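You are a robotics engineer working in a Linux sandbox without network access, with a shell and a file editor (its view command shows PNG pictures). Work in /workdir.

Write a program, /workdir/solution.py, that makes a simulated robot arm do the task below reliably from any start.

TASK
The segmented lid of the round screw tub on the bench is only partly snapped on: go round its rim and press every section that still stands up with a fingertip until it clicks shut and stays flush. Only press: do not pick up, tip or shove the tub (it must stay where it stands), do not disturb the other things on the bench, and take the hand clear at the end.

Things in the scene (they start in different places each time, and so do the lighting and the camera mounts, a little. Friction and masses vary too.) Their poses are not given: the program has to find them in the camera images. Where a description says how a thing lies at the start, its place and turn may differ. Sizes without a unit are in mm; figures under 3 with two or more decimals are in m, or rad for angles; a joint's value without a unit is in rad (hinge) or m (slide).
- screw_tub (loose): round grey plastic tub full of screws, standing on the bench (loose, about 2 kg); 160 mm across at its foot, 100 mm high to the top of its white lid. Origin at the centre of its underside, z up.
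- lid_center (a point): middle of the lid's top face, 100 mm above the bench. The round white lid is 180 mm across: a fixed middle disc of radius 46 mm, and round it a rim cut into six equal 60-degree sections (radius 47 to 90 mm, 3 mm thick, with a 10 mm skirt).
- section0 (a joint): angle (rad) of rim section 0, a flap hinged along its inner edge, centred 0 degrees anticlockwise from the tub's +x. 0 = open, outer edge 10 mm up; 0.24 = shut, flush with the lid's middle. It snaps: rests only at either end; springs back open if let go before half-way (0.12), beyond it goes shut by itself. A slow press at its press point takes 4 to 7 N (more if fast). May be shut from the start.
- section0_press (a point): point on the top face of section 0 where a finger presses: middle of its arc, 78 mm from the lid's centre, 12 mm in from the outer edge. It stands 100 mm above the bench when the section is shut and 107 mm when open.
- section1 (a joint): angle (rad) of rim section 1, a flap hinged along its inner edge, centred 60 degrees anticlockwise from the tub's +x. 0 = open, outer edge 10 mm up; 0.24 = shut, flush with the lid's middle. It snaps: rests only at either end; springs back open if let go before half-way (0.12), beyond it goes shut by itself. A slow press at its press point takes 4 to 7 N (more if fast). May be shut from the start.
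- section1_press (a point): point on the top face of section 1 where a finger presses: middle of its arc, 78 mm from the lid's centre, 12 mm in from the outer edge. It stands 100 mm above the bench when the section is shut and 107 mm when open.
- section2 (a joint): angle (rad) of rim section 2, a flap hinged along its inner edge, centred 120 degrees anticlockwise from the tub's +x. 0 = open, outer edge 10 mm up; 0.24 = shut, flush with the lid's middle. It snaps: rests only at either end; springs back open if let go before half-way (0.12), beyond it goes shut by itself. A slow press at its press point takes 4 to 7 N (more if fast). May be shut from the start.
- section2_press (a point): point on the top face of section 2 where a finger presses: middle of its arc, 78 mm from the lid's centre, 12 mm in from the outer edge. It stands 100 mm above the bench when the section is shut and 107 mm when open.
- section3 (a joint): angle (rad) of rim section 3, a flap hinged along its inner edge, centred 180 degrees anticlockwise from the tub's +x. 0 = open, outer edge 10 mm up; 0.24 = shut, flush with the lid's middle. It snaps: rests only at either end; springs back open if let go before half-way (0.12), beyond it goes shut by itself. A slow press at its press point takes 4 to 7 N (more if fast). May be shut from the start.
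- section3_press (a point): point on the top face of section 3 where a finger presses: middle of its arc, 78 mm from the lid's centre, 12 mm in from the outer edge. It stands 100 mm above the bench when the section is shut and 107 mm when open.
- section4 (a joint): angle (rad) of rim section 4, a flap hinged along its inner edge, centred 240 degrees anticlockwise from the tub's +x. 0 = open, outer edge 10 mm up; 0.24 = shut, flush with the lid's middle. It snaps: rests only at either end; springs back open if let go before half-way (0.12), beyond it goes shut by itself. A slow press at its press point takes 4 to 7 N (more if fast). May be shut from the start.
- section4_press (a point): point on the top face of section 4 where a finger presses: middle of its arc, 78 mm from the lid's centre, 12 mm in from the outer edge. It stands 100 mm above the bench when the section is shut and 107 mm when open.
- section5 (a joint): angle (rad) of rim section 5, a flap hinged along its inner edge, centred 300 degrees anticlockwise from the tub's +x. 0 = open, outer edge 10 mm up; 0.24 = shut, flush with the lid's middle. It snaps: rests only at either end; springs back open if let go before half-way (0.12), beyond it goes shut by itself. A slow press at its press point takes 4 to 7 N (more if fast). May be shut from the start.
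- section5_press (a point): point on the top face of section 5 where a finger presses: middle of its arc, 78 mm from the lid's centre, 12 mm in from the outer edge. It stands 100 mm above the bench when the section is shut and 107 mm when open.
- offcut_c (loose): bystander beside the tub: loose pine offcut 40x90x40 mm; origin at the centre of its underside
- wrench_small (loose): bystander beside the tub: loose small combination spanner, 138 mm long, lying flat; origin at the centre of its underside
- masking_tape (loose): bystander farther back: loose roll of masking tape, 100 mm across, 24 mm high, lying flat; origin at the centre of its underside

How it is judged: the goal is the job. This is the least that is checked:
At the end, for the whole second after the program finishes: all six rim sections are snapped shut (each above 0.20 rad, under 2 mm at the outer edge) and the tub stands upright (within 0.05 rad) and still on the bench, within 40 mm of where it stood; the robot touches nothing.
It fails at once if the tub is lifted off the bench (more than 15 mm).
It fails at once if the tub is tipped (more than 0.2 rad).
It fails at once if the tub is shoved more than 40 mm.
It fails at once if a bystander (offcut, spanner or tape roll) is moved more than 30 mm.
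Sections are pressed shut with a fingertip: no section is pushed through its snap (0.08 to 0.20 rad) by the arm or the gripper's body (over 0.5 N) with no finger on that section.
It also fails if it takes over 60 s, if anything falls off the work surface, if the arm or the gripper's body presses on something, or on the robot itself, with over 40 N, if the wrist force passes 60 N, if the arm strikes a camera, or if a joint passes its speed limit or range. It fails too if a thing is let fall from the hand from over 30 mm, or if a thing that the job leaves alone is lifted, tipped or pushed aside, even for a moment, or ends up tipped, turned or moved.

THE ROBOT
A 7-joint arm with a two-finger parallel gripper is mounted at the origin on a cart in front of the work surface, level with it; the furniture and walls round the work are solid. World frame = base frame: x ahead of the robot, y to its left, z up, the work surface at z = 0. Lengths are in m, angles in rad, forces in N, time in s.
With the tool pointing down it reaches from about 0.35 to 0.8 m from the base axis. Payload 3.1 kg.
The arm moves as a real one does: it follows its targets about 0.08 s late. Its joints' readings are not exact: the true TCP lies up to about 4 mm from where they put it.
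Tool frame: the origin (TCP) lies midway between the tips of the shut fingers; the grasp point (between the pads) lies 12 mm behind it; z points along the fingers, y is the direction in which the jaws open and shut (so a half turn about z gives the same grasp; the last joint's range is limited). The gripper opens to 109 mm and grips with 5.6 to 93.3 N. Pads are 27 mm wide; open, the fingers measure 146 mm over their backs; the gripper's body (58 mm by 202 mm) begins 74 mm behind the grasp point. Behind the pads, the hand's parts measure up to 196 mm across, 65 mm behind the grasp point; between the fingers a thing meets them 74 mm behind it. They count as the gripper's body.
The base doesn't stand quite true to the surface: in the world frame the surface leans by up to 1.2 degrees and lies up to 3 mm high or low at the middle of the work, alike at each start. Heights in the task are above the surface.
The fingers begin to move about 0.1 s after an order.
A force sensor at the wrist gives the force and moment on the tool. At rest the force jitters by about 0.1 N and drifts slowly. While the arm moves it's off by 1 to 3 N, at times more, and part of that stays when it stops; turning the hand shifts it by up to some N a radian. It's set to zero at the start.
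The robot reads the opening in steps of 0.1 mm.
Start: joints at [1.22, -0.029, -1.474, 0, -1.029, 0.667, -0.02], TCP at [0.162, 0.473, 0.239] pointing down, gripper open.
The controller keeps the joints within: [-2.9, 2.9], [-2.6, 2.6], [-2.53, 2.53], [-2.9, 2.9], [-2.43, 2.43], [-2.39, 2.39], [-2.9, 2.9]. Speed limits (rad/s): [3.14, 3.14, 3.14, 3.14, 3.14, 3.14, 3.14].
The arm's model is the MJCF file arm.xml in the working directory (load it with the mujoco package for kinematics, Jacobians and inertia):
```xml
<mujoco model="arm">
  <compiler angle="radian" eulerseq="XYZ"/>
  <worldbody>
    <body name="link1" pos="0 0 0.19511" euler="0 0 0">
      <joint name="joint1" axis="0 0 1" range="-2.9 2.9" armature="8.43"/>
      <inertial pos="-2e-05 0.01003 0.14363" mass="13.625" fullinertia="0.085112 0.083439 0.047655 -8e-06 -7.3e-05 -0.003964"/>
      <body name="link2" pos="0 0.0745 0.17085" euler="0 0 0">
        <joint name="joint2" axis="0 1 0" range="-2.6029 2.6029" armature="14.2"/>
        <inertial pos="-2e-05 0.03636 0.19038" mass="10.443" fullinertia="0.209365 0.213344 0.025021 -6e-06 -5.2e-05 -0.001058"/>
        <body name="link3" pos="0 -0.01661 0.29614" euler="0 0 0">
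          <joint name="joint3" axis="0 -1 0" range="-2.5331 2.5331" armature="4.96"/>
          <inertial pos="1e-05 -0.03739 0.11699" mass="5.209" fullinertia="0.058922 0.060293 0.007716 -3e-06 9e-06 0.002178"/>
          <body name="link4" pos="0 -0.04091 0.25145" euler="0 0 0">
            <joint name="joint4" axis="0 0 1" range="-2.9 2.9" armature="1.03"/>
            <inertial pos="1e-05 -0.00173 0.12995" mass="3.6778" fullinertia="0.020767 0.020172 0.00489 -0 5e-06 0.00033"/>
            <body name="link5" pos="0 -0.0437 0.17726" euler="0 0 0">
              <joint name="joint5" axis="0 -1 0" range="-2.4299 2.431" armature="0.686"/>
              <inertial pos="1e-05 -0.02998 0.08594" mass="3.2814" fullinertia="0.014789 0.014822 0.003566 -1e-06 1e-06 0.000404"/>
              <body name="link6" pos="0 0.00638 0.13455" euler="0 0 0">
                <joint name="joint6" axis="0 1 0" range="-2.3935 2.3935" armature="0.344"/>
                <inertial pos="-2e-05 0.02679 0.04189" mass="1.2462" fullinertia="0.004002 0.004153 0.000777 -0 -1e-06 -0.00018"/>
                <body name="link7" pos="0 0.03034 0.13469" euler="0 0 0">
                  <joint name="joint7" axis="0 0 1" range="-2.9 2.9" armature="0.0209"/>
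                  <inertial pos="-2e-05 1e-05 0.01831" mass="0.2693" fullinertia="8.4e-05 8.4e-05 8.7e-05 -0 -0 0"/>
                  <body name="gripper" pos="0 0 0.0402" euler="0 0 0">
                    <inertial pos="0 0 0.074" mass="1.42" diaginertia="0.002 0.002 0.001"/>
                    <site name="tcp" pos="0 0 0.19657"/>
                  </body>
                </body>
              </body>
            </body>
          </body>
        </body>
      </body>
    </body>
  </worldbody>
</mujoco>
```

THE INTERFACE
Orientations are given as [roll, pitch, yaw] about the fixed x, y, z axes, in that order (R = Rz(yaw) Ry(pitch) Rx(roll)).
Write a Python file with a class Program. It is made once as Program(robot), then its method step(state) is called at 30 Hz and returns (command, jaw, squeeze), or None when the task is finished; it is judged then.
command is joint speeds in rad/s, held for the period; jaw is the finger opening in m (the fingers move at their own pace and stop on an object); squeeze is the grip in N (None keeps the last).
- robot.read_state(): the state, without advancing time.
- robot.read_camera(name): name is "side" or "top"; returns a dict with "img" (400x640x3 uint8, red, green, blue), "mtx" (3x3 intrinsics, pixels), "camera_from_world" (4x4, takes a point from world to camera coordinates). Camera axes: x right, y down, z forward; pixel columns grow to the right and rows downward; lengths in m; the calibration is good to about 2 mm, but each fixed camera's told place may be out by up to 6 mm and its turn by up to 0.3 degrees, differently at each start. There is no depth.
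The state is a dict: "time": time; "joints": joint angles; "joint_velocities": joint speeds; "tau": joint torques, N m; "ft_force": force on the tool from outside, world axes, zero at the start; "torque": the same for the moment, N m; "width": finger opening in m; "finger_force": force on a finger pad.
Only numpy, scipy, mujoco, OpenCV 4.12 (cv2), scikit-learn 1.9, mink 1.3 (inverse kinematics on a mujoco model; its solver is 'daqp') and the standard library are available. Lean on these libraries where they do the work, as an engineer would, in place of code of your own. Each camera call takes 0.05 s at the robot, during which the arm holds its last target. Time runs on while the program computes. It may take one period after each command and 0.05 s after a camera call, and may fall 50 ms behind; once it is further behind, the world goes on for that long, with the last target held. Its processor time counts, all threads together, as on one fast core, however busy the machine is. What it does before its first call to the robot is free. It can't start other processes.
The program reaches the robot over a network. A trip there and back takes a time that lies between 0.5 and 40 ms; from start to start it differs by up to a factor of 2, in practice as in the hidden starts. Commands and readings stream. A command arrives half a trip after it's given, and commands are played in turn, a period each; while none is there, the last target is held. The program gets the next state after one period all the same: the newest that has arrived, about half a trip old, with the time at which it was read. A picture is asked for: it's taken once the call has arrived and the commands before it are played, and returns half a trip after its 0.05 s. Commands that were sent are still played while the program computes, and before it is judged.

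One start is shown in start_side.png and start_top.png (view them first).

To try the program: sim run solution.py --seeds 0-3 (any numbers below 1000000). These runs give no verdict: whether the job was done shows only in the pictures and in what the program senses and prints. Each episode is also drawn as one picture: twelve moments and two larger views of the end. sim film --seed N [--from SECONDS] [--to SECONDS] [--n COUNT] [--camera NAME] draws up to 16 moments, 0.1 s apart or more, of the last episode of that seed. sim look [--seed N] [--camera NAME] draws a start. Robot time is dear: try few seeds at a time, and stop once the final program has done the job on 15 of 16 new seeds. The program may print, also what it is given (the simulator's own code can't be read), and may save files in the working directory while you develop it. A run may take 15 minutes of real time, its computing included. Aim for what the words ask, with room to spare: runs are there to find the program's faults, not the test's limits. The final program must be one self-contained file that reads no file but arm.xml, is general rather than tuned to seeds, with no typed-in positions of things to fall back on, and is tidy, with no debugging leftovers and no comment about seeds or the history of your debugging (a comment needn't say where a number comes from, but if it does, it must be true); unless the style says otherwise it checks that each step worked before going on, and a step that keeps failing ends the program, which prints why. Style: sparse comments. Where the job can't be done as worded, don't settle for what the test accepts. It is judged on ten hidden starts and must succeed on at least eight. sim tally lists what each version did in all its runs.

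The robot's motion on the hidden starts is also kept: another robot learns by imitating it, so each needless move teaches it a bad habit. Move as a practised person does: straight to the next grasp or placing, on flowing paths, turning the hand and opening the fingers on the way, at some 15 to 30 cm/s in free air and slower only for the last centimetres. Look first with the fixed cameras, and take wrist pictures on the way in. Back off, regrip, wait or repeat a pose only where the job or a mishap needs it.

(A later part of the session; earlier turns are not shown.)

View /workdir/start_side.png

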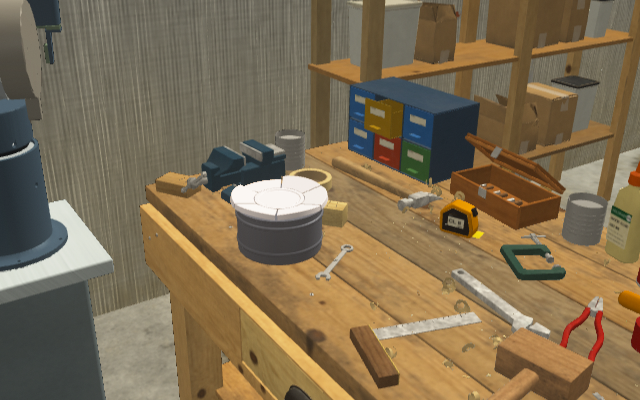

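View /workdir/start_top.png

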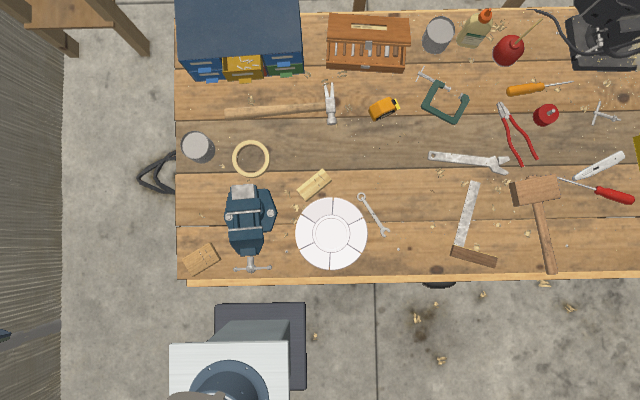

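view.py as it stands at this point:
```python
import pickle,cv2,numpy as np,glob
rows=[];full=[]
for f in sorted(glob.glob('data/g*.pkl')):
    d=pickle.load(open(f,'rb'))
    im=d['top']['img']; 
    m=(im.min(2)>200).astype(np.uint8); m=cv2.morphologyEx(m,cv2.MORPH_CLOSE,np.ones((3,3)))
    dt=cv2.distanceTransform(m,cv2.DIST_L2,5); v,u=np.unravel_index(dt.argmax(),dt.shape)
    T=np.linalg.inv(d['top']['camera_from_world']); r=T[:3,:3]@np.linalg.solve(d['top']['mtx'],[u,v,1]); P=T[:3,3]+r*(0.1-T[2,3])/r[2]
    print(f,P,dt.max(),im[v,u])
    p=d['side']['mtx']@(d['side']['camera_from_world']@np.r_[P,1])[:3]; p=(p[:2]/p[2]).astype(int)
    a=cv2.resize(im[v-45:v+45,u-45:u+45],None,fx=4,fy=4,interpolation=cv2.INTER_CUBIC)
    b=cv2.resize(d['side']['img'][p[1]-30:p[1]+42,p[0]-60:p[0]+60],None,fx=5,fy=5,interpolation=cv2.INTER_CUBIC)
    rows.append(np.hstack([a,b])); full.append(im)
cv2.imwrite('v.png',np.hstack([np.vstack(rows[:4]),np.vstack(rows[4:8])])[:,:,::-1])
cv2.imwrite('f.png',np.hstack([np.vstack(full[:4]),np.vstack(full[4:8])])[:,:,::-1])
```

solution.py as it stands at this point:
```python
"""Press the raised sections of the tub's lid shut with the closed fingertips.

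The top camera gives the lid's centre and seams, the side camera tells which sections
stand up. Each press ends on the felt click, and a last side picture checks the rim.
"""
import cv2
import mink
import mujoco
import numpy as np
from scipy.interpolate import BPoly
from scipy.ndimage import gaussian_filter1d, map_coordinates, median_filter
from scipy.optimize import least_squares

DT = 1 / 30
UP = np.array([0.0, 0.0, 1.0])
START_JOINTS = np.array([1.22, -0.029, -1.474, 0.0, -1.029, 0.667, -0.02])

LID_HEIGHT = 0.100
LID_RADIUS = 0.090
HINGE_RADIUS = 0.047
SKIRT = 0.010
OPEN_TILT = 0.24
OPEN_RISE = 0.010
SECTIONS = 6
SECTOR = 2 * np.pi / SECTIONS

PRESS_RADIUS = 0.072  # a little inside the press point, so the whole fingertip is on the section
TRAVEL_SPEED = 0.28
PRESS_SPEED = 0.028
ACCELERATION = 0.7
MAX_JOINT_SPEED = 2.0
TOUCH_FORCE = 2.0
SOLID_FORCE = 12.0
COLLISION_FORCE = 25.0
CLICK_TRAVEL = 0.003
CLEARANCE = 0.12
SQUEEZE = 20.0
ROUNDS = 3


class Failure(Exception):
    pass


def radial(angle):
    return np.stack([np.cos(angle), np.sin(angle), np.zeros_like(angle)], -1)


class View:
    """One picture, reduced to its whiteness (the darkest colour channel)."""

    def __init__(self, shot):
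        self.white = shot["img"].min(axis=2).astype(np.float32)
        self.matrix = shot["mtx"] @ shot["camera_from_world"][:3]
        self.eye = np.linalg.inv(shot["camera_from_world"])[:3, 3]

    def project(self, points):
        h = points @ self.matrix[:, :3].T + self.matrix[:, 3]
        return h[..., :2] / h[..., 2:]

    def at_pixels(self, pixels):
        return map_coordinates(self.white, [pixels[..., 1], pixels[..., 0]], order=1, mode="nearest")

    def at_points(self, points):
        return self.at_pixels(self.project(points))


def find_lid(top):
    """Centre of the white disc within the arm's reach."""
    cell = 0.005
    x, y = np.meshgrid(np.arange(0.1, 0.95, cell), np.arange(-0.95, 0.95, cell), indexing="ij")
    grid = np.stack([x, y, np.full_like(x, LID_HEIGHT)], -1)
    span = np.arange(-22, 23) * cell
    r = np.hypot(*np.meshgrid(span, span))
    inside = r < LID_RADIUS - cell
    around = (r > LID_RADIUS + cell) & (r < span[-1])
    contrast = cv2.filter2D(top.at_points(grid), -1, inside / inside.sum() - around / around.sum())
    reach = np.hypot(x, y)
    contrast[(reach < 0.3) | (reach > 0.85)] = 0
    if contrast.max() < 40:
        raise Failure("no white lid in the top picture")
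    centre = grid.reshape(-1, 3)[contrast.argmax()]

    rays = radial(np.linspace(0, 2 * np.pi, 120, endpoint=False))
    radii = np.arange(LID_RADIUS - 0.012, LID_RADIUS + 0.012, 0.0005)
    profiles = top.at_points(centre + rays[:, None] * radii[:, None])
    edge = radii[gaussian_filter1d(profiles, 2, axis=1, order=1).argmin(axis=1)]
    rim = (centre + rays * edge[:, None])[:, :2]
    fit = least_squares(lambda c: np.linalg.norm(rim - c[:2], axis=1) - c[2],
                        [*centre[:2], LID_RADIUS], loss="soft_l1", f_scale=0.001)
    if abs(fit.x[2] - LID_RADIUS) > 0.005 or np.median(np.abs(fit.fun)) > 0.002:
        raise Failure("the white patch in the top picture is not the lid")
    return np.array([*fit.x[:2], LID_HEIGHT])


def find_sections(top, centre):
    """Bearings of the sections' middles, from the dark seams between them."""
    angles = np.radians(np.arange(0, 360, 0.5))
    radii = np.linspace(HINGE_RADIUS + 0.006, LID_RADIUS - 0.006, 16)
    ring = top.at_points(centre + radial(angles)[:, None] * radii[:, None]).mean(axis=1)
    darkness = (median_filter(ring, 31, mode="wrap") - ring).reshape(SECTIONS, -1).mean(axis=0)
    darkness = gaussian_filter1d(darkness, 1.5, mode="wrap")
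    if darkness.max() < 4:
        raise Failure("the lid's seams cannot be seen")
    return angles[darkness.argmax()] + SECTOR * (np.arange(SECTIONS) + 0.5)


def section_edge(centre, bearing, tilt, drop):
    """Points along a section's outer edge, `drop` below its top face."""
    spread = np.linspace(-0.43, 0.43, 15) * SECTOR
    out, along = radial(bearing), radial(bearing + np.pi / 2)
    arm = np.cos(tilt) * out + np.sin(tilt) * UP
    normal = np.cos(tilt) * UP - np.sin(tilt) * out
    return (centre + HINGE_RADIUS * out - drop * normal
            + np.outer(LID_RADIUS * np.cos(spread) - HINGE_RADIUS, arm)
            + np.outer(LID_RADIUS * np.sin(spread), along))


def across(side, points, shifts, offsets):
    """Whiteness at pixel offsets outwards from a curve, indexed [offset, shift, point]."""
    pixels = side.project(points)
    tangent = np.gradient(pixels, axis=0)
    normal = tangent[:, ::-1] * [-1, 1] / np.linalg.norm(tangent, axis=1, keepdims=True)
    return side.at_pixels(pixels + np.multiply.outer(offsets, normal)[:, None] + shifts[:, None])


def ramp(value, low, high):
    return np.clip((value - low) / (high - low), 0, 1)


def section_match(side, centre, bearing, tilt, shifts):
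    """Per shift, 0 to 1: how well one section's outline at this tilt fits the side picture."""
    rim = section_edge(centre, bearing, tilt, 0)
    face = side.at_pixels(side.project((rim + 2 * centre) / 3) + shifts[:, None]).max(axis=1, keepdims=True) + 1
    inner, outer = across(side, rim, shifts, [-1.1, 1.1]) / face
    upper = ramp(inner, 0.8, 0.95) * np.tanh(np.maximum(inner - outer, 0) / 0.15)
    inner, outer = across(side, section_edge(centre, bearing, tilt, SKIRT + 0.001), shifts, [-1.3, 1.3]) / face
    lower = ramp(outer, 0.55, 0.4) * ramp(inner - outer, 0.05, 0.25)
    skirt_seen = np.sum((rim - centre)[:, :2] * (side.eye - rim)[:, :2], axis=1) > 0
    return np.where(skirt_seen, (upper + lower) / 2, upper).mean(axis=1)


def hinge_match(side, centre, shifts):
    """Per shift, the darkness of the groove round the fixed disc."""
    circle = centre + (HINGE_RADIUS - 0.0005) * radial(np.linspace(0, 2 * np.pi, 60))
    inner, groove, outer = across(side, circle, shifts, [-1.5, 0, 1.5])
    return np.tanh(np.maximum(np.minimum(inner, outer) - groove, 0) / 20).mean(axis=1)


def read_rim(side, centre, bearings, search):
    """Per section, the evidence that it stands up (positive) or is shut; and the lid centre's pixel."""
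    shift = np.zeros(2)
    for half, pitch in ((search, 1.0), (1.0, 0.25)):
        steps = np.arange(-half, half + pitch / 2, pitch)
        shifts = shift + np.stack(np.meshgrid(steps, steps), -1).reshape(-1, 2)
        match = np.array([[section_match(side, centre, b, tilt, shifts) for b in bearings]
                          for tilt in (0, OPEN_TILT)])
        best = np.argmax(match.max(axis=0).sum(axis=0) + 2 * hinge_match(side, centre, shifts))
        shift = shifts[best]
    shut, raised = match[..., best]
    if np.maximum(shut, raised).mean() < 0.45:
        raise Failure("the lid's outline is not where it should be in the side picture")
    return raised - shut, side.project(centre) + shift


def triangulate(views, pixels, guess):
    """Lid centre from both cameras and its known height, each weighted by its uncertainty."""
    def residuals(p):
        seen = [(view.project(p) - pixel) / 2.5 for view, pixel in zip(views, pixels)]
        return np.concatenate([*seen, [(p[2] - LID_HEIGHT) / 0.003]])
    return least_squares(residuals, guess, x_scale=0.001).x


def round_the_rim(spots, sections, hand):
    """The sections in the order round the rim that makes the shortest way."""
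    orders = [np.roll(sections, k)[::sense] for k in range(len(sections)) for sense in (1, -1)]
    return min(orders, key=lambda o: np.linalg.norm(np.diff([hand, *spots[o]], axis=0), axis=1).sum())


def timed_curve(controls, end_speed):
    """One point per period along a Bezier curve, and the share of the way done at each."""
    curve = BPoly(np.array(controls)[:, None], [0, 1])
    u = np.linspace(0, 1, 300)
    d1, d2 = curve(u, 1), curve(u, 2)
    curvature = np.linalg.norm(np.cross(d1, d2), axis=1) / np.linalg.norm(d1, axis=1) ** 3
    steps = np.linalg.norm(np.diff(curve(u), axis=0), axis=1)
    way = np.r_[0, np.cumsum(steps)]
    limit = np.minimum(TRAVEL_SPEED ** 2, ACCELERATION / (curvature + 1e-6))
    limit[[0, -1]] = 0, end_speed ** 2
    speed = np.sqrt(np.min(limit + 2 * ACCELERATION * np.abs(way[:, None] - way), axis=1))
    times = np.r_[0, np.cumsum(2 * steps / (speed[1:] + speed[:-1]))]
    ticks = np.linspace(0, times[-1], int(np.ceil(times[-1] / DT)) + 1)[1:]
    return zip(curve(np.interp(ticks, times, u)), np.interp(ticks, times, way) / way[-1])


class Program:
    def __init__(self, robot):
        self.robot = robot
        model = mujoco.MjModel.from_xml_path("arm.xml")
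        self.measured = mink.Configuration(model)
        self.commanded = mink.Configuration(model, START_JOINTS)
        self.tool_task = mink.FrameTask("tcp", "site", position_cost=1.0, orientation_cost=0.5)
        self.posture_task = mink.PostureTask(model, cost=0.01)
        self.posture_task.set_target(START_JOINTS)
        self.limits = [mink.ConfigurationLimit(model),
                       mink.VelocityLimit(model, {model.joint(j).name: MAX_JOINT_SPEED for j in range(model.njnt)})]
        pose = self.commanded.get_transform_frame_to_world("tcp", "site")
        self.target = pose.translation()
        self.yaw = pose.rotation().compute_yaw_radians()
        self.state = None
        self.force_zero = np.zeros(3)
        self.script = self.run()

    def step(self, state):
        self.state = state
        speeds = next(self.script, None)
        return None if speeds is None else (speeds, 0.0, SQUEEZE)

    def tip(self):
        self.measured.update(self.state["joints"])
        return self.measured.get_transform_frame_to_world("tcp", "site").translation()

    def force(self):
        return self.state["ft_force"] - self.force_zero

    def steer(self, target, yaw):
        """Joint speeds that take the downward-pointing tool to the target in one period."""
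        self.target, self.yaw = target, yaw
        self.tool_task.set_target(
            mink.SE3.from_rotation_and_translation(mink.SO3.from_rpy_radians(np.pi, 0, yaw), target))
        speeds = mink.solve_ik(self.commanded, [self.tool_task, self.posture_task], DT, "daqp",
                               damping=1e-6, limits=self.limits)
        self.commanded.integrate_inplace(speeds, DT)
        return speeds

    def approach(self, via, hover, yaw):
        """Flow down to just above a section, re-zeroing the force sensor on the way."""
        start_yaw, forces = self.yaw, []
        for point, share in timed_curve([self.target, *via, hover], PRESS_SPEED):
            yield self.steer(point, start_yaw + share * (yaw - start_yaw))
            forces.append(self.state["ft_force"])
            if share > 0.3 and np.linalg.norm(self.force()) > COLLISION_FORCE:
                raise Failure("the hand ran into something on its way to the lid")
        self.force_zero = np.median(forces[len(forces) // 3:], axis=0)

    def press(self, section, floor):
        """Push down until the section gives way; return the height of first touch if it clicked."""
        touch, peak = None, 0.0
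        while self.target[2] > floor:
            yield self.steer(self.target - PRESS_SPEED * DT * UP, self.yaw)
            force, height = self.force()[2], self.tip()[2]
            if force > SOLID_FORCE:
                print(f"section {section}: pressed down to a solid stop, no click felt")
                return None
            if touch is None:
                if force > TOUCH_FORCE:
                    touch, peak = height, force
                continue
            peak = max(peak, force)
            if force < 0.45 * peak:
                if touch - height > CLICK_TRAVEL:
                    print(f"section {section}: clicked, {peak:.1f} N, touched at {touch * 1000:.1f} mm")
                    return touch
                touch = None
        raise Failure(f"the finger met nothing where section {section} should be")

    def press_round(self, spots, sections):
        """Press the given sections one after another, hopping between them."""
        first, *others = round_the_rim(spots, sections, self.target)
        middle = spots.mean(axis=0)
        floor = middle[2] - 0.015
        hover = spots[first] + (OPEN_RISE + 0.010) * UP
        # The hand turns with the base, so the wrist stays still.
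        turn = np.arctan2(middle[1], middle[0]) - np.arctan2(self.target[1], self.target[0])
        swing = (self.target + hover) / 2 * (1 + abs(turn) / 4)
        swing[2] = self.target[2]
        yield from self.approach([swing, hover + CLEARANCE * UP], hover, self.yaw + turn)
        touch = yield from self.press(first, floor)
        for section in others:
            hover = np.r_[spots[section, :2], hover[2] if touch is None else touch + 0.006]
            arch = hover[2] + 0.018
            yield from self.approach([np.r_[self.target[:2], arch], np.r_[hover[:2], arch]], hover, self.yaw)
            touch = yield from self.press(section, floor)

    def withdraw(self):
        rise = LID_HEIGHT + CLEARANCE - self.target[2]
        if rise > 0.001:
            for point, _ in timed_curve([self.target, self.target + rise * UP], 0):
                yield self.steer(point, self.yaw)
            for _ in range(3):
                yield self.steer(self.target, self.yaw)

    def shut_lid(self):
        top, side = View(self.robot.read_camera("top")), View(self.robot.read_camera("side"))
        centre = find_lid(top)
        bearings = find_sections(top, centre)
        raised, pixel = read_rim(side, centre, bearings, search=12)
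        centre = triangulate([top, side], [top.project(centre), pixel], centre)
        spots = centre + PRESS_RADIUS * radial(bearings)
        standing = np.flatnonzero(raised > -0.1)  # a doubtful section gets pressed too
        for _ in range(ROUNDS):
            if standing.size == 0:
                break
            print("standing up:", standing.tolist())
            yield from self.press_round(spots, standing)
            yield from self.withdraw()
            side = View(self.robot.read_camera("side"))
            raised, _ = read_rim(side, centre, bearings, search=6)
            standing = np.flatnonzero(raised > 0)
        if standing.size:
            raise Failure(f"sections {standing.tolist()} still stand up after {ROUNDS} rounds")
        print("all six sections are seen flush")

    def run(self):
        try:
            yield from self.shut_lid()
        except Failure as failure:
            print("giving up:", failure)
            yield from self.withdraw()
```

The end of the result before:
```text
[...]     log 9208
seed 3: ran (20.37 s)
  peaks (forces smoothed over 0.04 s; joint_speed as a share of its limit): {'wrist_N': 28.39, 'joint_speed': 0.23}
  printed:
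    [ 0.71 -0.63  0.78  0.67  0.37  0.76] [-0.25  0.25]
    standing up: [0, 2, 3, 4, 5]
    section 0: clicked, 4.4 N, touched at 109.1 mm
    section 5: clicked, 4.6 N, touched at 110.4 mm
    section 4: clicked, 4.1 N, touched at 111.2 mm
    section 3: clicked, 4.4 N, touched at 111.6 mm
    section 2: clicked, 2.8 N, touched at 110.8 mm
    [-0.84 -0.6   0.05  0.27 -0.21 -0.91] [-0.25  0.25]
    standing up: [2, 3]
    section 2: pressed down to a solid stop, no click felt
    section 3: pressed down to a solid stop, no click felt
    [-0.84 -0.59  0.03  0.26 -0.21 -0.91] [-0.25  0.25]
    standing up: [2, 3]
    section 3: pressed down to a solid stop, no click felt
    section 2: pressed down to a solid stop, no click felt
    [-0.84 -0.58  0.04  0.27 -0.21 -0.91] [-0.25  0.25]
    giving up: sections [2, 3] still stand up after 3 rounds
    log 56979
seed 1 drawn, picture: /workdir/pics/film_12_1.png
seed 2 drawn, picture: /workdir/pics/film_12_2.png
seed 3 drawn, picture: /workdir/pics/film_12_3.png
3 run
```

```bash
cd /workdir; cat > v2.py <<'E'
import pickle,sys
from solution import *
rows=[]
for n in sys.argv[1:]:
    L,S=pickle.load(open(f'logs/r{n}.pkl','rb'))
    top,side=View(S[0]),View(S[1]); c=find_lid(top); b=find_sections(top,c); r,px=read_rim(side,c,b,12); s=px-side.project(c)
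    o=px.astype(int)-[60,32]; row=[]
    for sh in S[1:3]:
        im=cv2.resize(sh['img'][o[1]:o[1]+72,o[0]:o[0]+120],None,fx=8,fy=8,interpolation=cv2.INTER_CUBIC)
        if sh is S[2]:
          for k in range(6):
            for dr in (0,SKIRT):
                for q in (side.project(section_edge(c,b[k],0,dr))+s)[::2]:
                    cv2.circle(im,tuple(((q-o+.5)*8).astype(int)),2,(0,180,0),-1)
        row.append(im)
    rows.append(np.hstack(row))
cv2.imwrite('v.png',np.vstack(rows)[:,:,::-1])
E
python v2.py 39878 9208 56979
python - <<'E'
import pickle,numpy as np
L,S=pickle.load(open('logs/r39878.pkl','rb'))
for r in L[(L[:,0]>3.5)&(L[:,0]<12)]:
    if r[6]<.117: print(f"{r[0]:.2f} z {r[3]*1e3:.1f} {r[6]*1e3:.1f} exy {(r[4]-r[1])*1e3:.1f} {(r[5]-r[2])*1e3:.1f} F {r[7]:.1f} {r[8]:.1f} {r[9]:.1f}")
E
```

View /workdir/v.png

```text
3.63 z 110.5 116.4 exy 1.3 -0.1 F 0.3 -0.5 -0.3
3.67 z 109.5 115.5 exy 1.3 -0.0 F -0.6 -0.2 -0.4
3.70 z 108.6 114.2 exy 0.9 0.2 F -0.5 -0.6 -0.7
3.73 z 107.7 112.9 exy 0.5 0.3 F -0.4 -0.1 -0.6
3.77 z 106.7 111.6 exy 0.2 0.4 F -0.4 0.1 -0.8
3.80 z 105.8 110.4 exy -0.0 0.5 F 0.1 -0.4 -0.4
3.83 z 104.9 109.3 exy -0.1 0.6 F -0.6 0.1 3.5
3.87 z 103.9 108.5 exy -0.0 0.7 F -1.0 1.1 3.1
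3.90 z 103.0 107.8 exy 0.0 0.8 F -1.4 1.7 3.3
3.93 z 102.1 106.8 exy -0.0 1.0 F -1.4 2.5 2.0
3.97 z 102.4 105.6 exy -0.0 0.8 F -0.6 1.2 0.0
4.00 z 103.5 104.3 exy 0.1 0.5 F -0.6 -0.1 -0.6
4.03 z 105.3 103.1 exy 0.2 0.4 F -0.4 -0.5 -0.8
4.07 z 107.7 102.1 exy 0.6 0.9 F 0.3 -0.1 -0.6
4.10 z 110.7 101.4 exy 1.1 1.9 F -0.7 0.2 -1.6
4.13 z 113.8 101.4 exy 2.6 2.9 F -1.0 0.2 -1.5
4.17 z 116.7 102.1 exy 5.2 4.0 F 0.2 -0.8 -1.7
4.20 z 119.5 103.7 exy 8.0 5.8 F 0.6 -0.7 -1.8
4.23 z 122.0 106.3 exy 10.9 7.9 F 0.6 0.1 -2.4
4.27 z 124.2 109.7 exy 14.4 9.8 F 1.1 0.4 -1.3
4.30 z 125.9 113.7 exy 18.6 11.2 F 1.1 0.8 -1.2
4.80 z 111.5 116.6 exy -1.1 0.3 F -2.2 -0.2 -1.7
4.83 z 110.6 114.9 exy -1.5 0.9 F -1.8 0.9 -1.9
4.87 z 109.7 113.7 exy -1.1 0.7 F -0.9 0.5 -1.7
4.90 z 108.7 112.9 exy -0.4 0.2 F -1.3 -0.5 -1.1
4.93 z 107.8 112.2 exy 0.3 -0.0 F -1.1 -0.6 -1.0
4.97 z 106.9 111.3 exy 0.6 0.0 F -0.8 -0.7 -0.9
5.00 z 105.9 110.4 exy 0.6 0.1 F -1.2 -0.6 -0.7
5.03 z 105.0 109.3 exy 0.4 0.2 F -1.3 -0.4 -0.8
5.07 z 104.1 108.4 exy 0.4 0.3 F -1.5 -0.5 4.0
5.10 z 103.1 107.7 exy 0.2 0.4 F -2.0 0.6 2.7
5.13 z 102.2 106.9 exy 0.1 0.5 F -1.8 0.5 3.3
5.17 z 101.3 105.9 exy -0.0 0.5 F -2.4 0.2 2.1
5.20 z 101.6 104.6 exy -0.2 0.6 F -2.2 0.4 -0.1
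5.23 z 102.7 103.3 exy -0.0 0.6 F -0.7 0.7 -1.6
5.27 z 104.5 102.2 exy 0.1 0.8 F -0.7 0.0 -1.9
5.30 z 106.9 101.2 exy 0.0 1.4 F -0.7 -0.8 -1.5
5.33 z 109.9 100.8 exy 0.0 2.7 F -0.3 -0.5 -2.1
5.37 z 113.0 101.0 exy -0.3 5.0 F -1.7 0.0 -1.7
5.40 z 115.9 101.7 exy -0.2 7.9 F -0.9 -0.8 -2.9
5.43 z 118.7 103.2 exy -0.4 11.9 F -0.3 0.4 -3.8
5.47 z 121.1 105.8 exy -0.6 16.2 F -1.8 1.7 -2.9
5.50 z 123.3 109.5 exy -0.3 20.2 F -2.1 1.3 -2.1
5.53 z 125.0 113.7 exy 1.0 23.5 F -0.8 1.4 -0.7
6.00 z 111.6 115.3 exy -2.0 0.4 F -1.9 -2.1 -0.8
6.03 z 110.6 113.6 exy -2.0 0.6 F -0.6 -1.7 -0.9
6.07 z 109.7 112.6 exy -1.7 0.9 F 0.2 -0.3 -0.7
6.10 z 108.8 112.1 exy -1.4 0.8 F -0.7 -0.1 -0.5
6.13 z 107.8 111.8 exy -0.8 0.5 F -0.1 -0.4 -0.4
6.17 z 106.9 111.5 exy -0.1 0.3 F -0.1 -1.0 -0.2
6.20 z 106.0 111.0 exy 0.2 0.2 F -0.8 -0.4 2.5
6.23 z 105.0 110.4 exy 0.1 0.2 F -2.1 -0.5 3.9
6.27 z 104.1 109.7 exy 0.0 0.1 F -2.8 -1.1 4.7
6.30 z 103.2 108.7 exy -0.2 0.1 F -3.0 -2.2 3.3
6.33 z 103.5 107.5 exy -0.1 0.1 F -2.8 -1.6 1.4
6.37 z 104.6 106.1 exy 0.1 0.3 F -1.2 -0.9 -0.6
6.40 z 106.4 104.6 exy 0.2 0.7 F 0.5 0.4 -0.2
6.43 z 108.8 103.4 exy -0.5 1.1 F 0.8 -0.1 -0.7
6.47 z 111.8 102.7 exy -2.2 2.1 F -0.5 -0.5 -1.9
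6.50 z 115.0 102.6 exy -4.3 3.5 F -0.8 -0.7 -2.0
6.53 z 118.0 103.4 exy -6.5 5.1 F -0.1 -0.3 -1.9
6.57 z 120.8 105.2 exy -9.4 7.1 F -0.7 0.3 -2.0
6.60 z 123.4 108.0 exy -13.1 9.4 F -1.8 0.6 -3.0
6.63 z 125.6 111.9 exy -16.4 11.5 F -2.2 0.2 -1.9
6.67 z 127.4 116.5 exy -18.8 13.0 F -2.7 -0.5 0.0
7.13 z 114.2 116.9 exy -0.4 0.5 F 2.1 0.2 -0.4
7.17 z 113.2 115.2 exy -1.3 1.2 F 0.8 1.0 -2.0
7.20 z 112.3 114.2 exy -2.1 1.7 F -0.1 0.9 -2.1
7.23 z 111.4 114.1 exy -2.0 1.7 F 0.1 0.5 -1.3
7.27 z 110.4 114.2 exy -1.1 1.1 F 1.1 -0.4 -0.3
7.30 z 109.5 114.0 exy -0.1 0.4 F 1.5 -0.9 -0.4
7.33 z 108.6 113.5 exy 0.3 0.1 F 1.4 -0.3 0.1
7.37 z 107.6 112.7 exy 0.3 0.1 F 0.8 -0.1 -0.0
7.40 z 106.7 112.0 exy 0.0 0.3 F 0.9 -0.0 -0.5
7.43 z 105.8 111.3 exy -0.1 0.4 F 0.9 0.6 1.8
7.47 z 104.8 110.7 exy -0.0 0.3 F 0.3 0.1 3.7
7.50 z 103.9 110.1 exy 0.0 0.1 F -0.5 0.2 4.2
7.53 z 103.0 109.1 exy 0.0 -0.1 F -0.9 -0.6 3.0
7.57 z 102.0 107.8 exy 0.0 -0.3 F -1.4 -1.8 1.7
7.60 z 101.1 106.4 exy 0.2 -0.2 F 0.9 -0.4 0.1
7.63 z 100.2 104.9 exy 0.3 0.2 F 1.0 -0.1 -0.6
7.67 z 99.2 103.4 exy 0.1 0.7 F 1.2 -0.5 -0.7
7.70 z 98.3 102.1 exy -0.2 1.0 F 1.0 0.1 -0.5
7.73 z 97.4 101.2 exy -0.2 0.8 F 0.9 -0.1 0.5
7.77 z 97.7 101.1 exy -0.2 0.8 F -0.8 1.7 15.4
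7.80 z 98.9 101.1 exy -0.2 0.8 F -1.8 1.4 12.8
7.83 z 100.8 100.9 exy -0.3 0.7 F -3.1 2.4 21.6
7.87 z 103.5 100.9 exy -0.8 0.5 F -2.8 3.4 21.9
7.90 z 106.8 100.9 exy -1.7 0.0 F -3.2 2.9 22.2
7.93 z 110.6 100.9 exy -3.3 -0.8 F -3.1 2.5 19.9
7.97 z 114.2 101.1 exy -5.7 -2.0 F -1.3 1.7 10.6
8.00 z 117.6 101.4 exy -8.8 -3.5 F 0.1 -1.2 -0.9
8.03 z 120.7 102.4 exy -12.6 -4.5 F 0.7 0.5 -2.9
8.07 z 123.4 105.0 exy -17.3 -5.5 F -2.1 1.6 -3.3
8.10 z 125.7 109.0 exy -21.1 -7.1 F -2.6 0.9 -1.6
8.13 z 127.4 114.0 exy -23.4 -9.5 F -0.3 0.2 -1.3
8.60 z 113.2 115.1 exy -1.6 2.9 F 0.2 1.2 -2.5
8.63 z 112.3 113.8 exy -2.2 2.6 F -0.3 -0.5 -1.7
8.67 z 111.4 113.5 exy -2.0 2.1 F -0.4 -0.4 -1.4
8.70 z 110.4 113.7 exy -1.2 1.5 F 0.5 -0.5 -0.9
8.73 z 109.5 113.8 exy -0.3 0.9 F 1.5 -0.8 -0.4
8.77 z 108.6 113.6 exy 0.4 0.3 F 1.6 -1.2 0.1
8.80 z 107.6 113.0 exy 0.5 0.0 F 1.0 -1.1 -0.3
8.83 z 106.7 112.2 exy 0.3 0.0 F 0.8 -1.1 0.1
8.87 z 105.8 111.2 exy 0.1 0.1 F 0.3 -1.1 -0.1
8.90 z 104.8 110.1 exy 0.2 0.1 F 0.4 -1.1 3.1
8.93 z 103.9 109.3 exy 0.3 -0.0 F 0.2 -0.7 2.5
8.97 z 103.0 108.4 exy 0.5 -0.1 F 0.7 -1.2 2.7
9.00 z 102.0 107.4 exy 0.6 -0.2 F 1.2 -1.6 1.8
9.03 z 102.4 106.1 exy 0.7 -0.3 F 2.0 -2.3 0.3
9.07 z 103.5 104.7 exy 0.3 -0.0 F 1.4 -0.9 -0.2
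9.10 z 105.3 103.3 exy -0.6 0.3 F 0.3 -1.0 -0.6
9.13 z 107.7 101.8 exy -1.3 0.2 F 0.4 -0.4 -0.7
9.17 z 110.7 101.1 exy -1.5 -1.0 F 1.8 -1.6 -1.5
9.20 z 114.0 101.2 exy -1.9 -3.0 F 1.3 -0.7 -1.1
9.23 z 117.0 102.0 exy -1.9 -5.8 F 1.3 -0.8 -0.9
9.27 z 119.8 103.4 exy -2.3 -9.3 F 1.7 -1.2 -1.9
9.30 z 122.4 105.7 exy -3.4 -13.1 F 1.0 -1.2 -2.0
9.33 z 124.7 108.9 exy -4.2 -17.2 F -0.6 -2.4 -1.6
9.37 z 126.4 113.0 exy -4.0 -21.5 F -0.3 -3.0 -1.1
9.87 z 112.4 116.3 exy -1.7 2.7 F -0.1 1.3 -1.3
9.90 z 111.4 114.8 exy -1.9 2.1 F -0.8 -0.1 -1.7
9.93 z 110.5 113.7 exy -1.6 1.6 F 0.2 0.6 -1.5
9.97 z 109.6 113.1 exy -1.0 1.2 F -0.2 0.6 -1.5
10.00 z 108.6 112.5 exy -0.5 0.7 F 0.6 0.8 -0.9
10.03 z 107.7 111.8 exy -0.2 0.3 F 0.4 0.2 -0.6
10.07 z 106.8 111.0 exy -0.1 0.0 F 0.6 0.4 -0.6
10.10 z 105.8 110.1 exy -0.1 0.0 F 0.7 0.5 -0.7
10.13 z 104.9 109.3 exy 0.0 0.0 F 0.4 0.9 2.7
10.17 z 104.0 108.7 exy 0.2 0.0 F -0.1 1.6 3.6
10.20 z 103.0 107.9 exy 0.3 0.1 F 0.4 1.7 3.4
10.23 z 102.1 106.9 exy 0.4 0.1 F 0.9 1.9 2.8
10.27 z 102.5 105.8 exy 0.5 0.1 F 1.9 1.4 1.4
10.30 z 103.6 104.5 exy 0.2 0.0 F 1.7 -0.4 -0.3
10.33 z 105.5 103.2 exy -0.5 0.1 F 0.5 -0.1 -0.9
10.37 z 108.2 101.9 exy -1.1 0.3 F 0.1 -0.2 -1.0
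10.40 z 111.5 101.1 exy -1.7 0.8 F 0.2 0.8 -2.2
10.43 z 115.7 101.0 exy -2.0 1.0 F -0.6 1.2 -1.6
10.47 z 120.6 101.8 exy -1.8 0.8 F 0.8 0.2 -2.2
10.50 z 126.3 103.6 exy -2.0 0.8 F 1.2 -0.1 -2.9
10.53 z 132.7 106.4 exy -2.6 1.0 F -0.2 -0.2 -3.5
10.57 z 139.9 110.5 exy -2.9 1.3 F -0.5 0.9 -4.0
10.60 z 147.8 115.8 exy -2.7 1.2 F 1.3 0.8 -2.9
```

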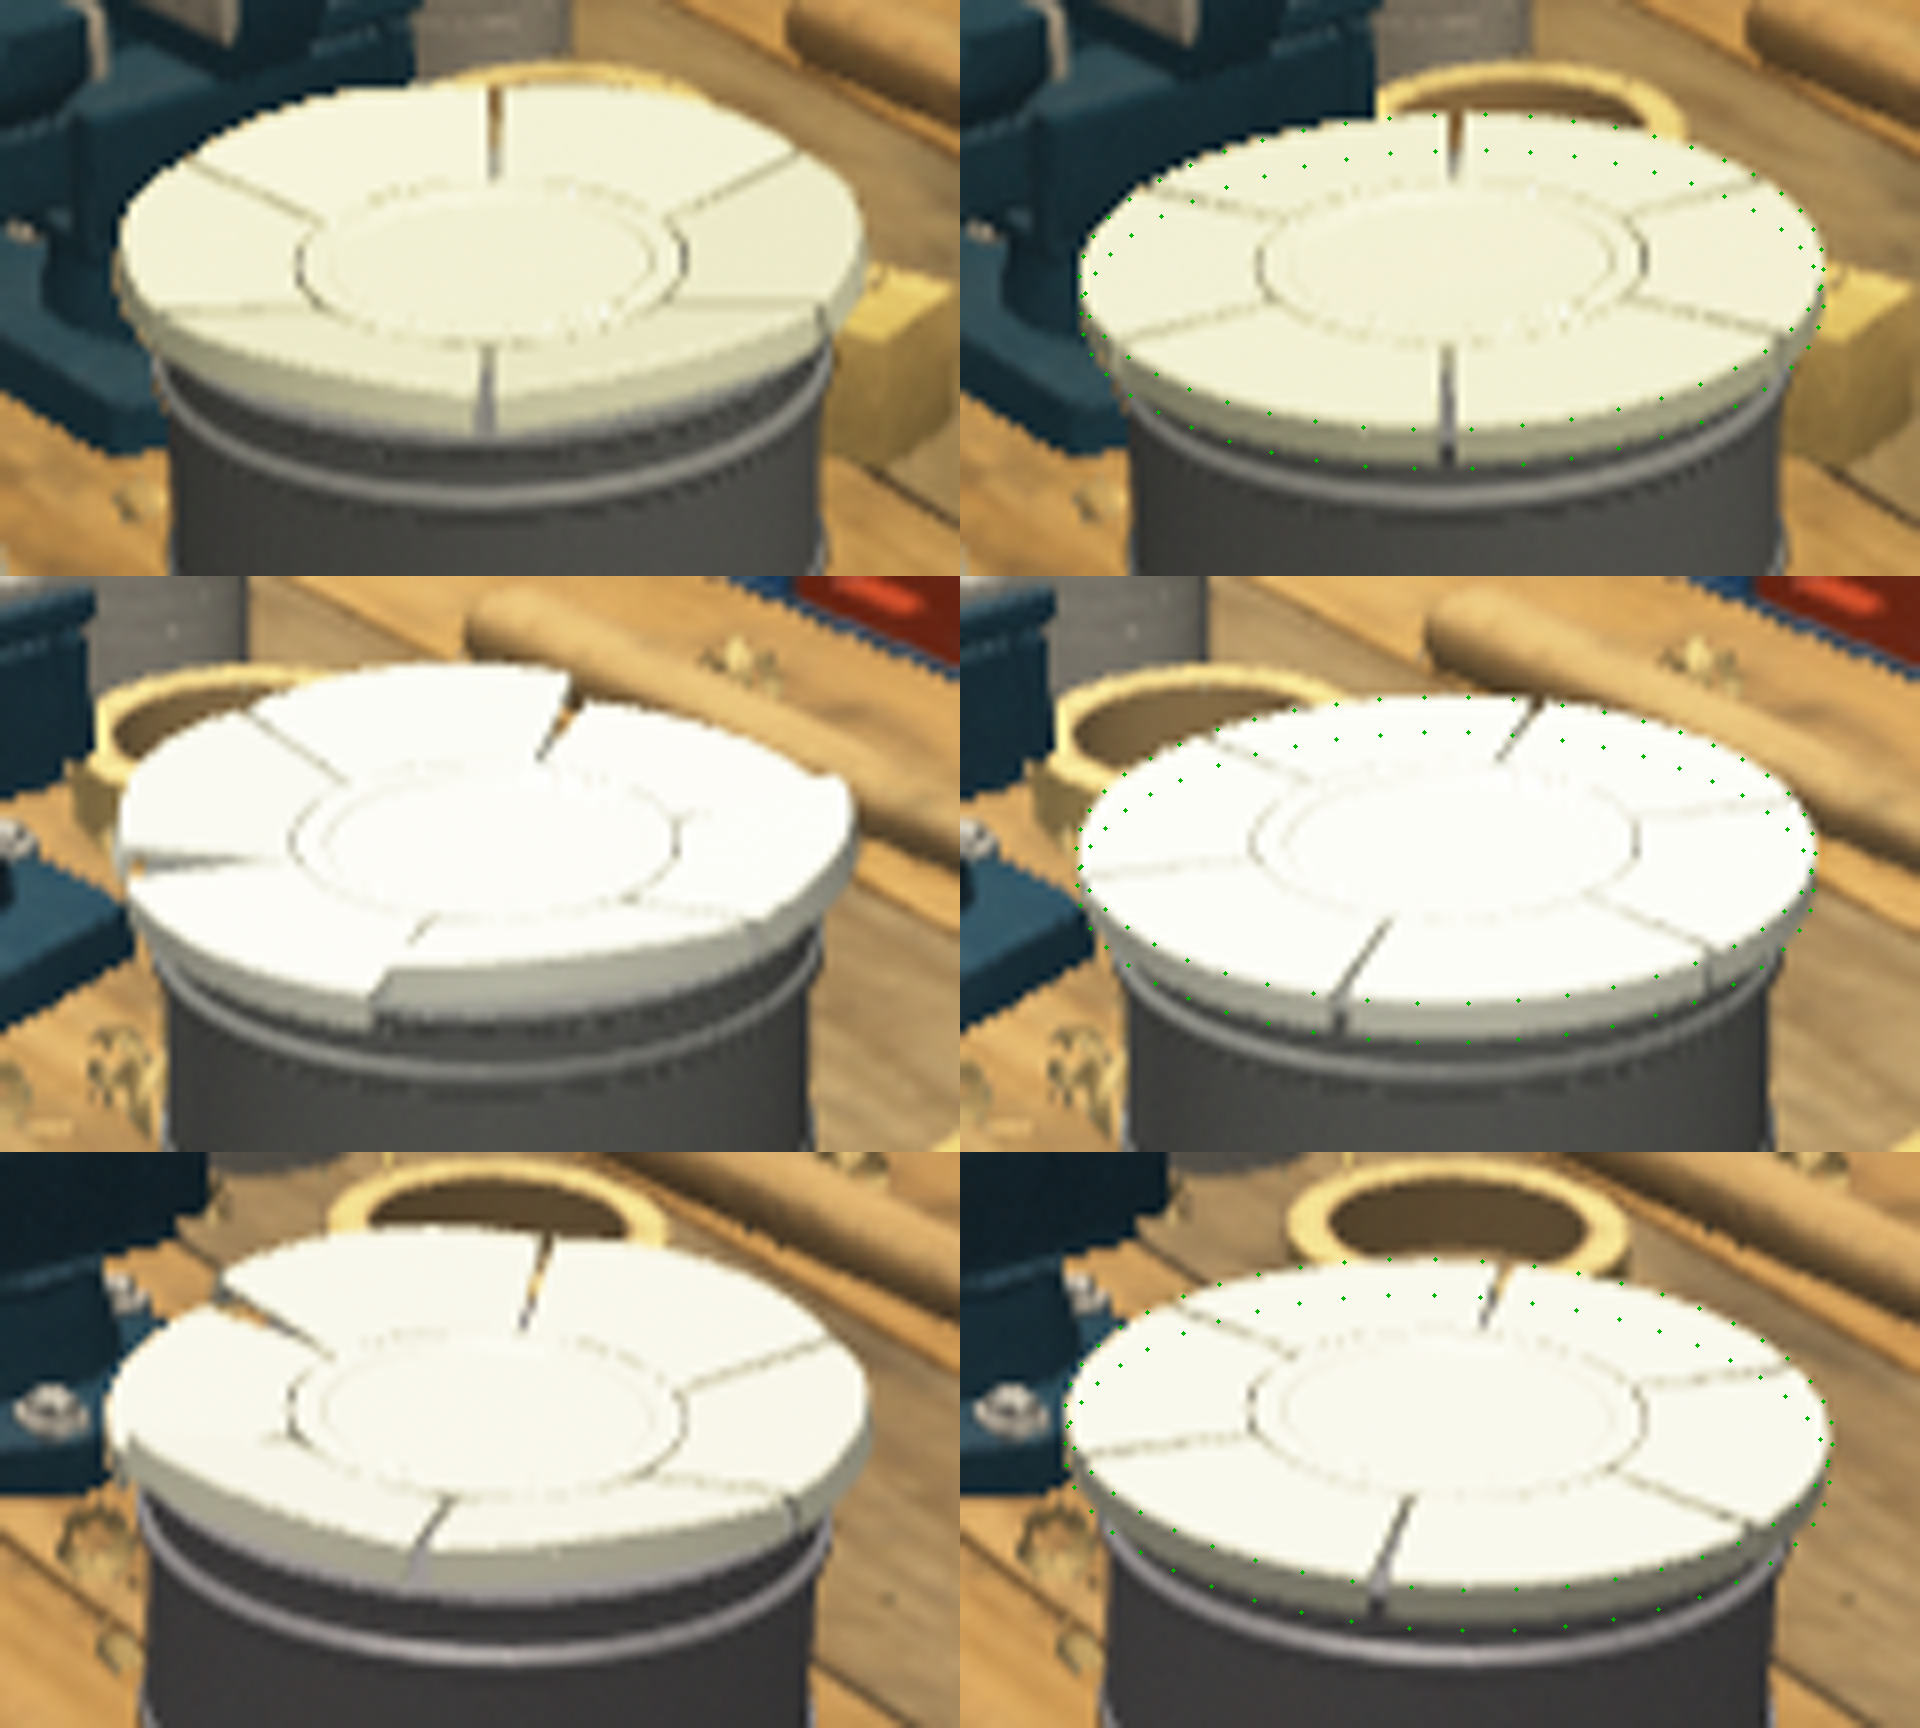

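```bash
cd /workdir; python - <<'E'
s=open('solution.py').read()
def rep(a,b):
    global s
    assert s.count(a)==1,a
    s=s.replace(a,b)
a=s.index("    inner, outer = across(side, section_edge(centre, bearing, tilt, SKIRT + 0.001)"); b=s.index("def hinge_match")
s=s[:a]+'''    skirt_seen = np.sum((rim - centre)[:, :2] * (side.eye - rim)[:, :2], axis=1) > 0
    if not skirt_seen.any():
        return upper.mean(axis=1)
    inner, outer = across(side, section_edge(centre, bearing, tilt, SKIRT), shifts, [-1.3, 1.3]) / face
    lower = ramp(outer, 0.4, 0.3) * ramp(inner - outer, 0.03, 0.15)
    return np.where(skirt_seen, 0.75 * upper + 0.25 * lower, upper).mean(axis=1)


'''+s[b:]
rep('''def read_rim(side, centre, bearings, search):''','''def read_rim(side, centre, bearings, pixel, search):''')
rep("    shift = np.zeros(2)\n","    shift = pixel - side.project(centre)\n")
rep("read_rim(side, centre, bearings, search=12)","read_rim(side, centre, bearings, side.project(centre), search=13)")
rep("read_rim(side, centre, bearings, search=6)","read_rim(side, centre, bearings, pixel, search=1)")
rep('''        for _ in range(ROUNDS):
            if standing.size == 0:
                break
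''','''        if standing.size == 0:  # a wholly open rim can pass for a flush one, so feel each section
            standing = np.arange(SECTIONS)
        for _ in range(ROUNDS):
''')
rep('''        if standing.size:
            raise Failure(f"sections {standing.tolist()} still stand up after {ROUNDS} rounds")
        print("all six sections are seen flush")
''','''            if standing.size == 0:
                print("all six sections are seen flush")
                return
        raise Failure(f"sections {standing.tolist()} still stand up after {ROUNDS} rounds")
''')
rep("TOUCH_FORCE = 2.0","TOUCH_FORCE = 1.5");rep("CLICK_TRAVEL = 0.003","CLICK_TRAVEL = 0.002");rep("ROUNDS = 3","ROUNDS = 2")
open('solution.py','w').write(s)
E
cat > t3.py <<'E'
import pickle,glob
from solution import *
np.set_printoptions(precision=2,suppress=True,linewidth=200)
sets=[]
for f in sorted(glob.glob('data/g*.pkl')):
    d=pickle.load(open(f,'rb')); sets.append((f,[d['top'],d['side']]))
for f in sorted(glob.glob('logs/r*.pkl')): sets.append((f,pickle.load(open(f,'rb'))[1]))
def alt(side,c,b):
    st=np.arange(-13,13.1,.5); sh=np.stack(np.meshgrid(st,st),-1).reshape(-1,2)
    m=np.array([[section_match(side,c,x,t,sh) for x in b] for t in (0,OPEN_TILT)]); tot=m.max(0).sum(0)+2*hinge_match(side,c,sh)
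    i=tot.argmax(); far=np.linalg.norm(sh-sh[i],axis=1)>2.4
    return f"q {m.max(0)[:,i].mean():.2f} gap {tot[i]-tot[far].max():.2f}"
for f,S in sets:
    top,side=View(S[0]),View(S[1]); c=find_lid(top); b=find_sections(top,c); r,px=read_rim(side,c,b,side.project(c),13)
    print(f,r,px-side.project(c),alt(side,c,b))
    if len(S)>2:
        c2=triangulate([top,side],[top.project(c),px],c); e=View(S[2]); r,p2=read_rim(e,c2,b,px,1); print('     end',r,p2-px,alt(e,c,b),(c2-c)*1e3)
E
python t3.py
```

```text
data/g00.pkl [-0.92  0.82  0.65 -0.94  0.8   0.72] [-2.75  1.75] q 0.91 gap 2.99
data/g01.pkl [ 0.71 -0.66  0.75  0.44  0.45  0.76] [-0.25  0.25] q 0.70 gap 2.00
data/g02.pkl [0.91 0.77 0.53 0.57 0.56 0.89] [6.  2.5] q 0.80 gap 1.86
data/g03.pkl [ 0.93  0.65 -0.84  0.75  0.71 -0.93] [-2.75 -2.25] q 0.88 gap 2.51
data/g04.pkl [0.86 0.77 0.92 0.74 0.81 0.8 ] [ 0.75 -4.25] q 0.85 gap 2.37
data/g05.pkl [ 0.96  1.   -0.69  0.75  0.83  0.73] [-1.25 -1.5 ] q 0.90 gap 1.57
data/g06.pkl [-1.    0.67  0.73 -0.83  0.61  0.98] [3.75 1.75] q 0.89 gap 2.55
data/g07.pkl [ 1.   -0.81  0.73  0.39 -0.68  0.98] [-2.75 -1.  ] q 0.84 gap 2.18
logs/r39878.pkl [0.91 0.77 0.53 0.57 0.56 0.89] [6.  2.5] q 0.80 gap 1.86
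     end [-0.67 -0.74 -0.72 -0.71 -0.78 -0.74] [ 0.   -0.25] q 0.83 gap 0.65 [ 4.94 -5.65 -1.13]
logs/r56979.pkl [ 0.71 -0.66  0.75  0.44  0.45  0.76] [-0.25  0.25] q 0.70 gap 2.00
     end [-0.8  -0.71 -0.49 -0.03 -0.2  -0.88] [0. 0.] q 0.83 gap 0.43 [-0.37 -0.02 -0.11]
logs/r9208.pkl [ 0.93  0.65 -0.84  0.75  0.71 -0.93] [-2.75 -2.25] q 0.88 gap 2.51
     end [-0.98 -0.92 -0.8  -0.93 -0.71 -0.98] [0. 0.] q 0.92 gap 0.56 [-1.7   3.51  0.98]
```

```bash
cd /workdir; cat > t4.py <<'E'
import pickle
from solution import *
np.set_printoptions(precision=2,suppress=True,linewidth=200)
for n in (56979,39878,9208):
  S=pickle.load(open(f'logs/r{n}.pkl','rb'))[1]
  top,side=View(S[0]),View(S[1]); c=find_lid(top); b=find_sections(top,c); r,px=read_rim(side,c,b,side.project(c),13)
  e=View(S[2]); sh=(px-side.project(c))[None]
  for k in range(6):
    print(k,[section_match(e,c,b[k],t,sh) for t in (0,.24)],across(e,section_edge(c,b[k],0,0),sh,np.arange(-5,8))[:,0,5:10].mean(1).round())
  print(S[2]['img'][int(px[1])+10:int(px[1])+34,int(px[0])].T)
E
python t4.py
```

```text
0 [array([0.8], dtype=float32), array([0.], dtype=float32)] [238. 238. 238. 238. 219. 149.  95.  90.  89.  91.  91.  92.  98.]
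1 [array([0.92], dtype=float32), array([0.2], dtype=float32)] [238. 238. 238. 238. 222. 111.  41.  31.  27.  26.  28.  33.  29.]
2 [array([0.56], dtype=float32), array([0.06], dtype=float32)] [238. 238. 238. 238. 213. 141. 107. 103.  97.  80.  82. 109. 115.]
3 [array([0.1], dtype=float32), array([0.06], dtype=float32)] [238. 238. 238. 231. 186. 117.  99.  99.  92.  72.  59.  73. 118.]
4 [array([0.41], dtype=float32), array([0.21], dtype=float32)] [238. 238. 238. 237. 195. 113.  89.  89.  89.  90.  90.  90.  89.]
5 [array([0.89], dtype=float32), array([0.], dtype=float32)] [238. 238. 238. 238. 225. 159.  93.  88.  90.  90.  85.  77.  74.]
[[248 249 250 250 250 250 250 250 250 250 250 234 158 120 121 119  96  67  63  94 174 157  78  56]
 [247 247 249 249 249 249 249 249 249 249 249 232 156 118 118 116  95  65  61  90 168 152  76  55]
 [234 235 238 238 238 238 238 238 238 238 238 212 136 102 102 100  84  63  60  91 166 149  75  56]]
0 [array([0.89], dtype=float32), array([0.], dtype=float32)] [212. 211. 211. 211. 201. 140.  35.  23.  23.  23.  23.  23.  24.]
1 [array([0.94], dtype=float32), array([0.26], dtype=float32)] [213. 213. 213. 213. 205. 115.  26.  26.  25.  25.  24.  22.  22.]
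2 [array([0.56], dtype=float32), array([0.07], dtype=float32)] [213. 213. 213. 211. 187. 136. 109. 106. 102.  82.  66.  80. 101.]
3 [array([0.76], dtype=float32), array([0.08], dtype=float32)] [213. 213. 212. 213. 201. 161. 130. 129. 126. 105.  80.  89. 117.]
4 [array([0.93], dtype=float32), array([0.14], dtype=float32)] [213. 213. 213. 213. 208. 155.  99.  92.  91.  93.  92.  93.  93.]
5 [array([0.9], dtype=float32), array([0.], dtype=float32)] [213. 213. 213. 213. 204. 157.  88.  84.  92. 102. 107.  96.  86.]
[[231 197 177 179 158 135 139 139 140 139 140 138 137 105  70  70  75  76  88 129 133  96  63  65]
 [229 193 173 176 155 132 135 138 137 136 136 135 134 103  68  68  74  75  88 127 131  96  62  65]
 [192 157 140 145 133 119 126 129 129 127 129 126 125  97  64  65  69  70  83 119 124  90  58  60]]
0 [array([0.98], dtype=float32), array([0.], dtype=float32)] [248. 248. 248. 248. 240. 191. 122. 117. 110. 101.  97.  96.  96.]
1 [array([0.99], dtype=float32), array([0.08], dtype=float32)] [248. 248. 248. 248. 239. 160. 102. 104. 100.  99.  97.  95. 100.]
2 [array([0.87], dtype=float32), array([0.08], dtype=float32)] [248. 248. 248. 248. 241. 195. 142. 129. 124. 108.  97. 109. 101.]
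3 [array([0.95], dtype=float32), array([0.04], dtype=float32)] [248. 248. 248. 247. 232. 185. 156. 153. 150. 121.  85.  74.  84.]
4 [array([0.85], dtype=float32), array([0.15], dtype=float32)] [248. 248. 248. 248. 239. 167. 101.  93.  93.  96.  97.  98.  97.]
5 [array([0.98], dtype=float32), array([0.], dtype=float32)] [248. 248. 248. 248. 244. 201. 121. 120. 126. 128. 128. 116. 101.]
[[251 251 253 253 253 253 253 253 253 253 248 210 173 173 173 139  90  79  84 124 116  82  70  71]
 [250 251 253 253 253 253 253 253 253 253 247 208 172 172 172 139  91  80  85 124 117  83  70  72]
 [243 244 248 248 248 248 248 248 248 248 237 190 155 153 154 126  85  75  81 117 112  80  67  67]]
```

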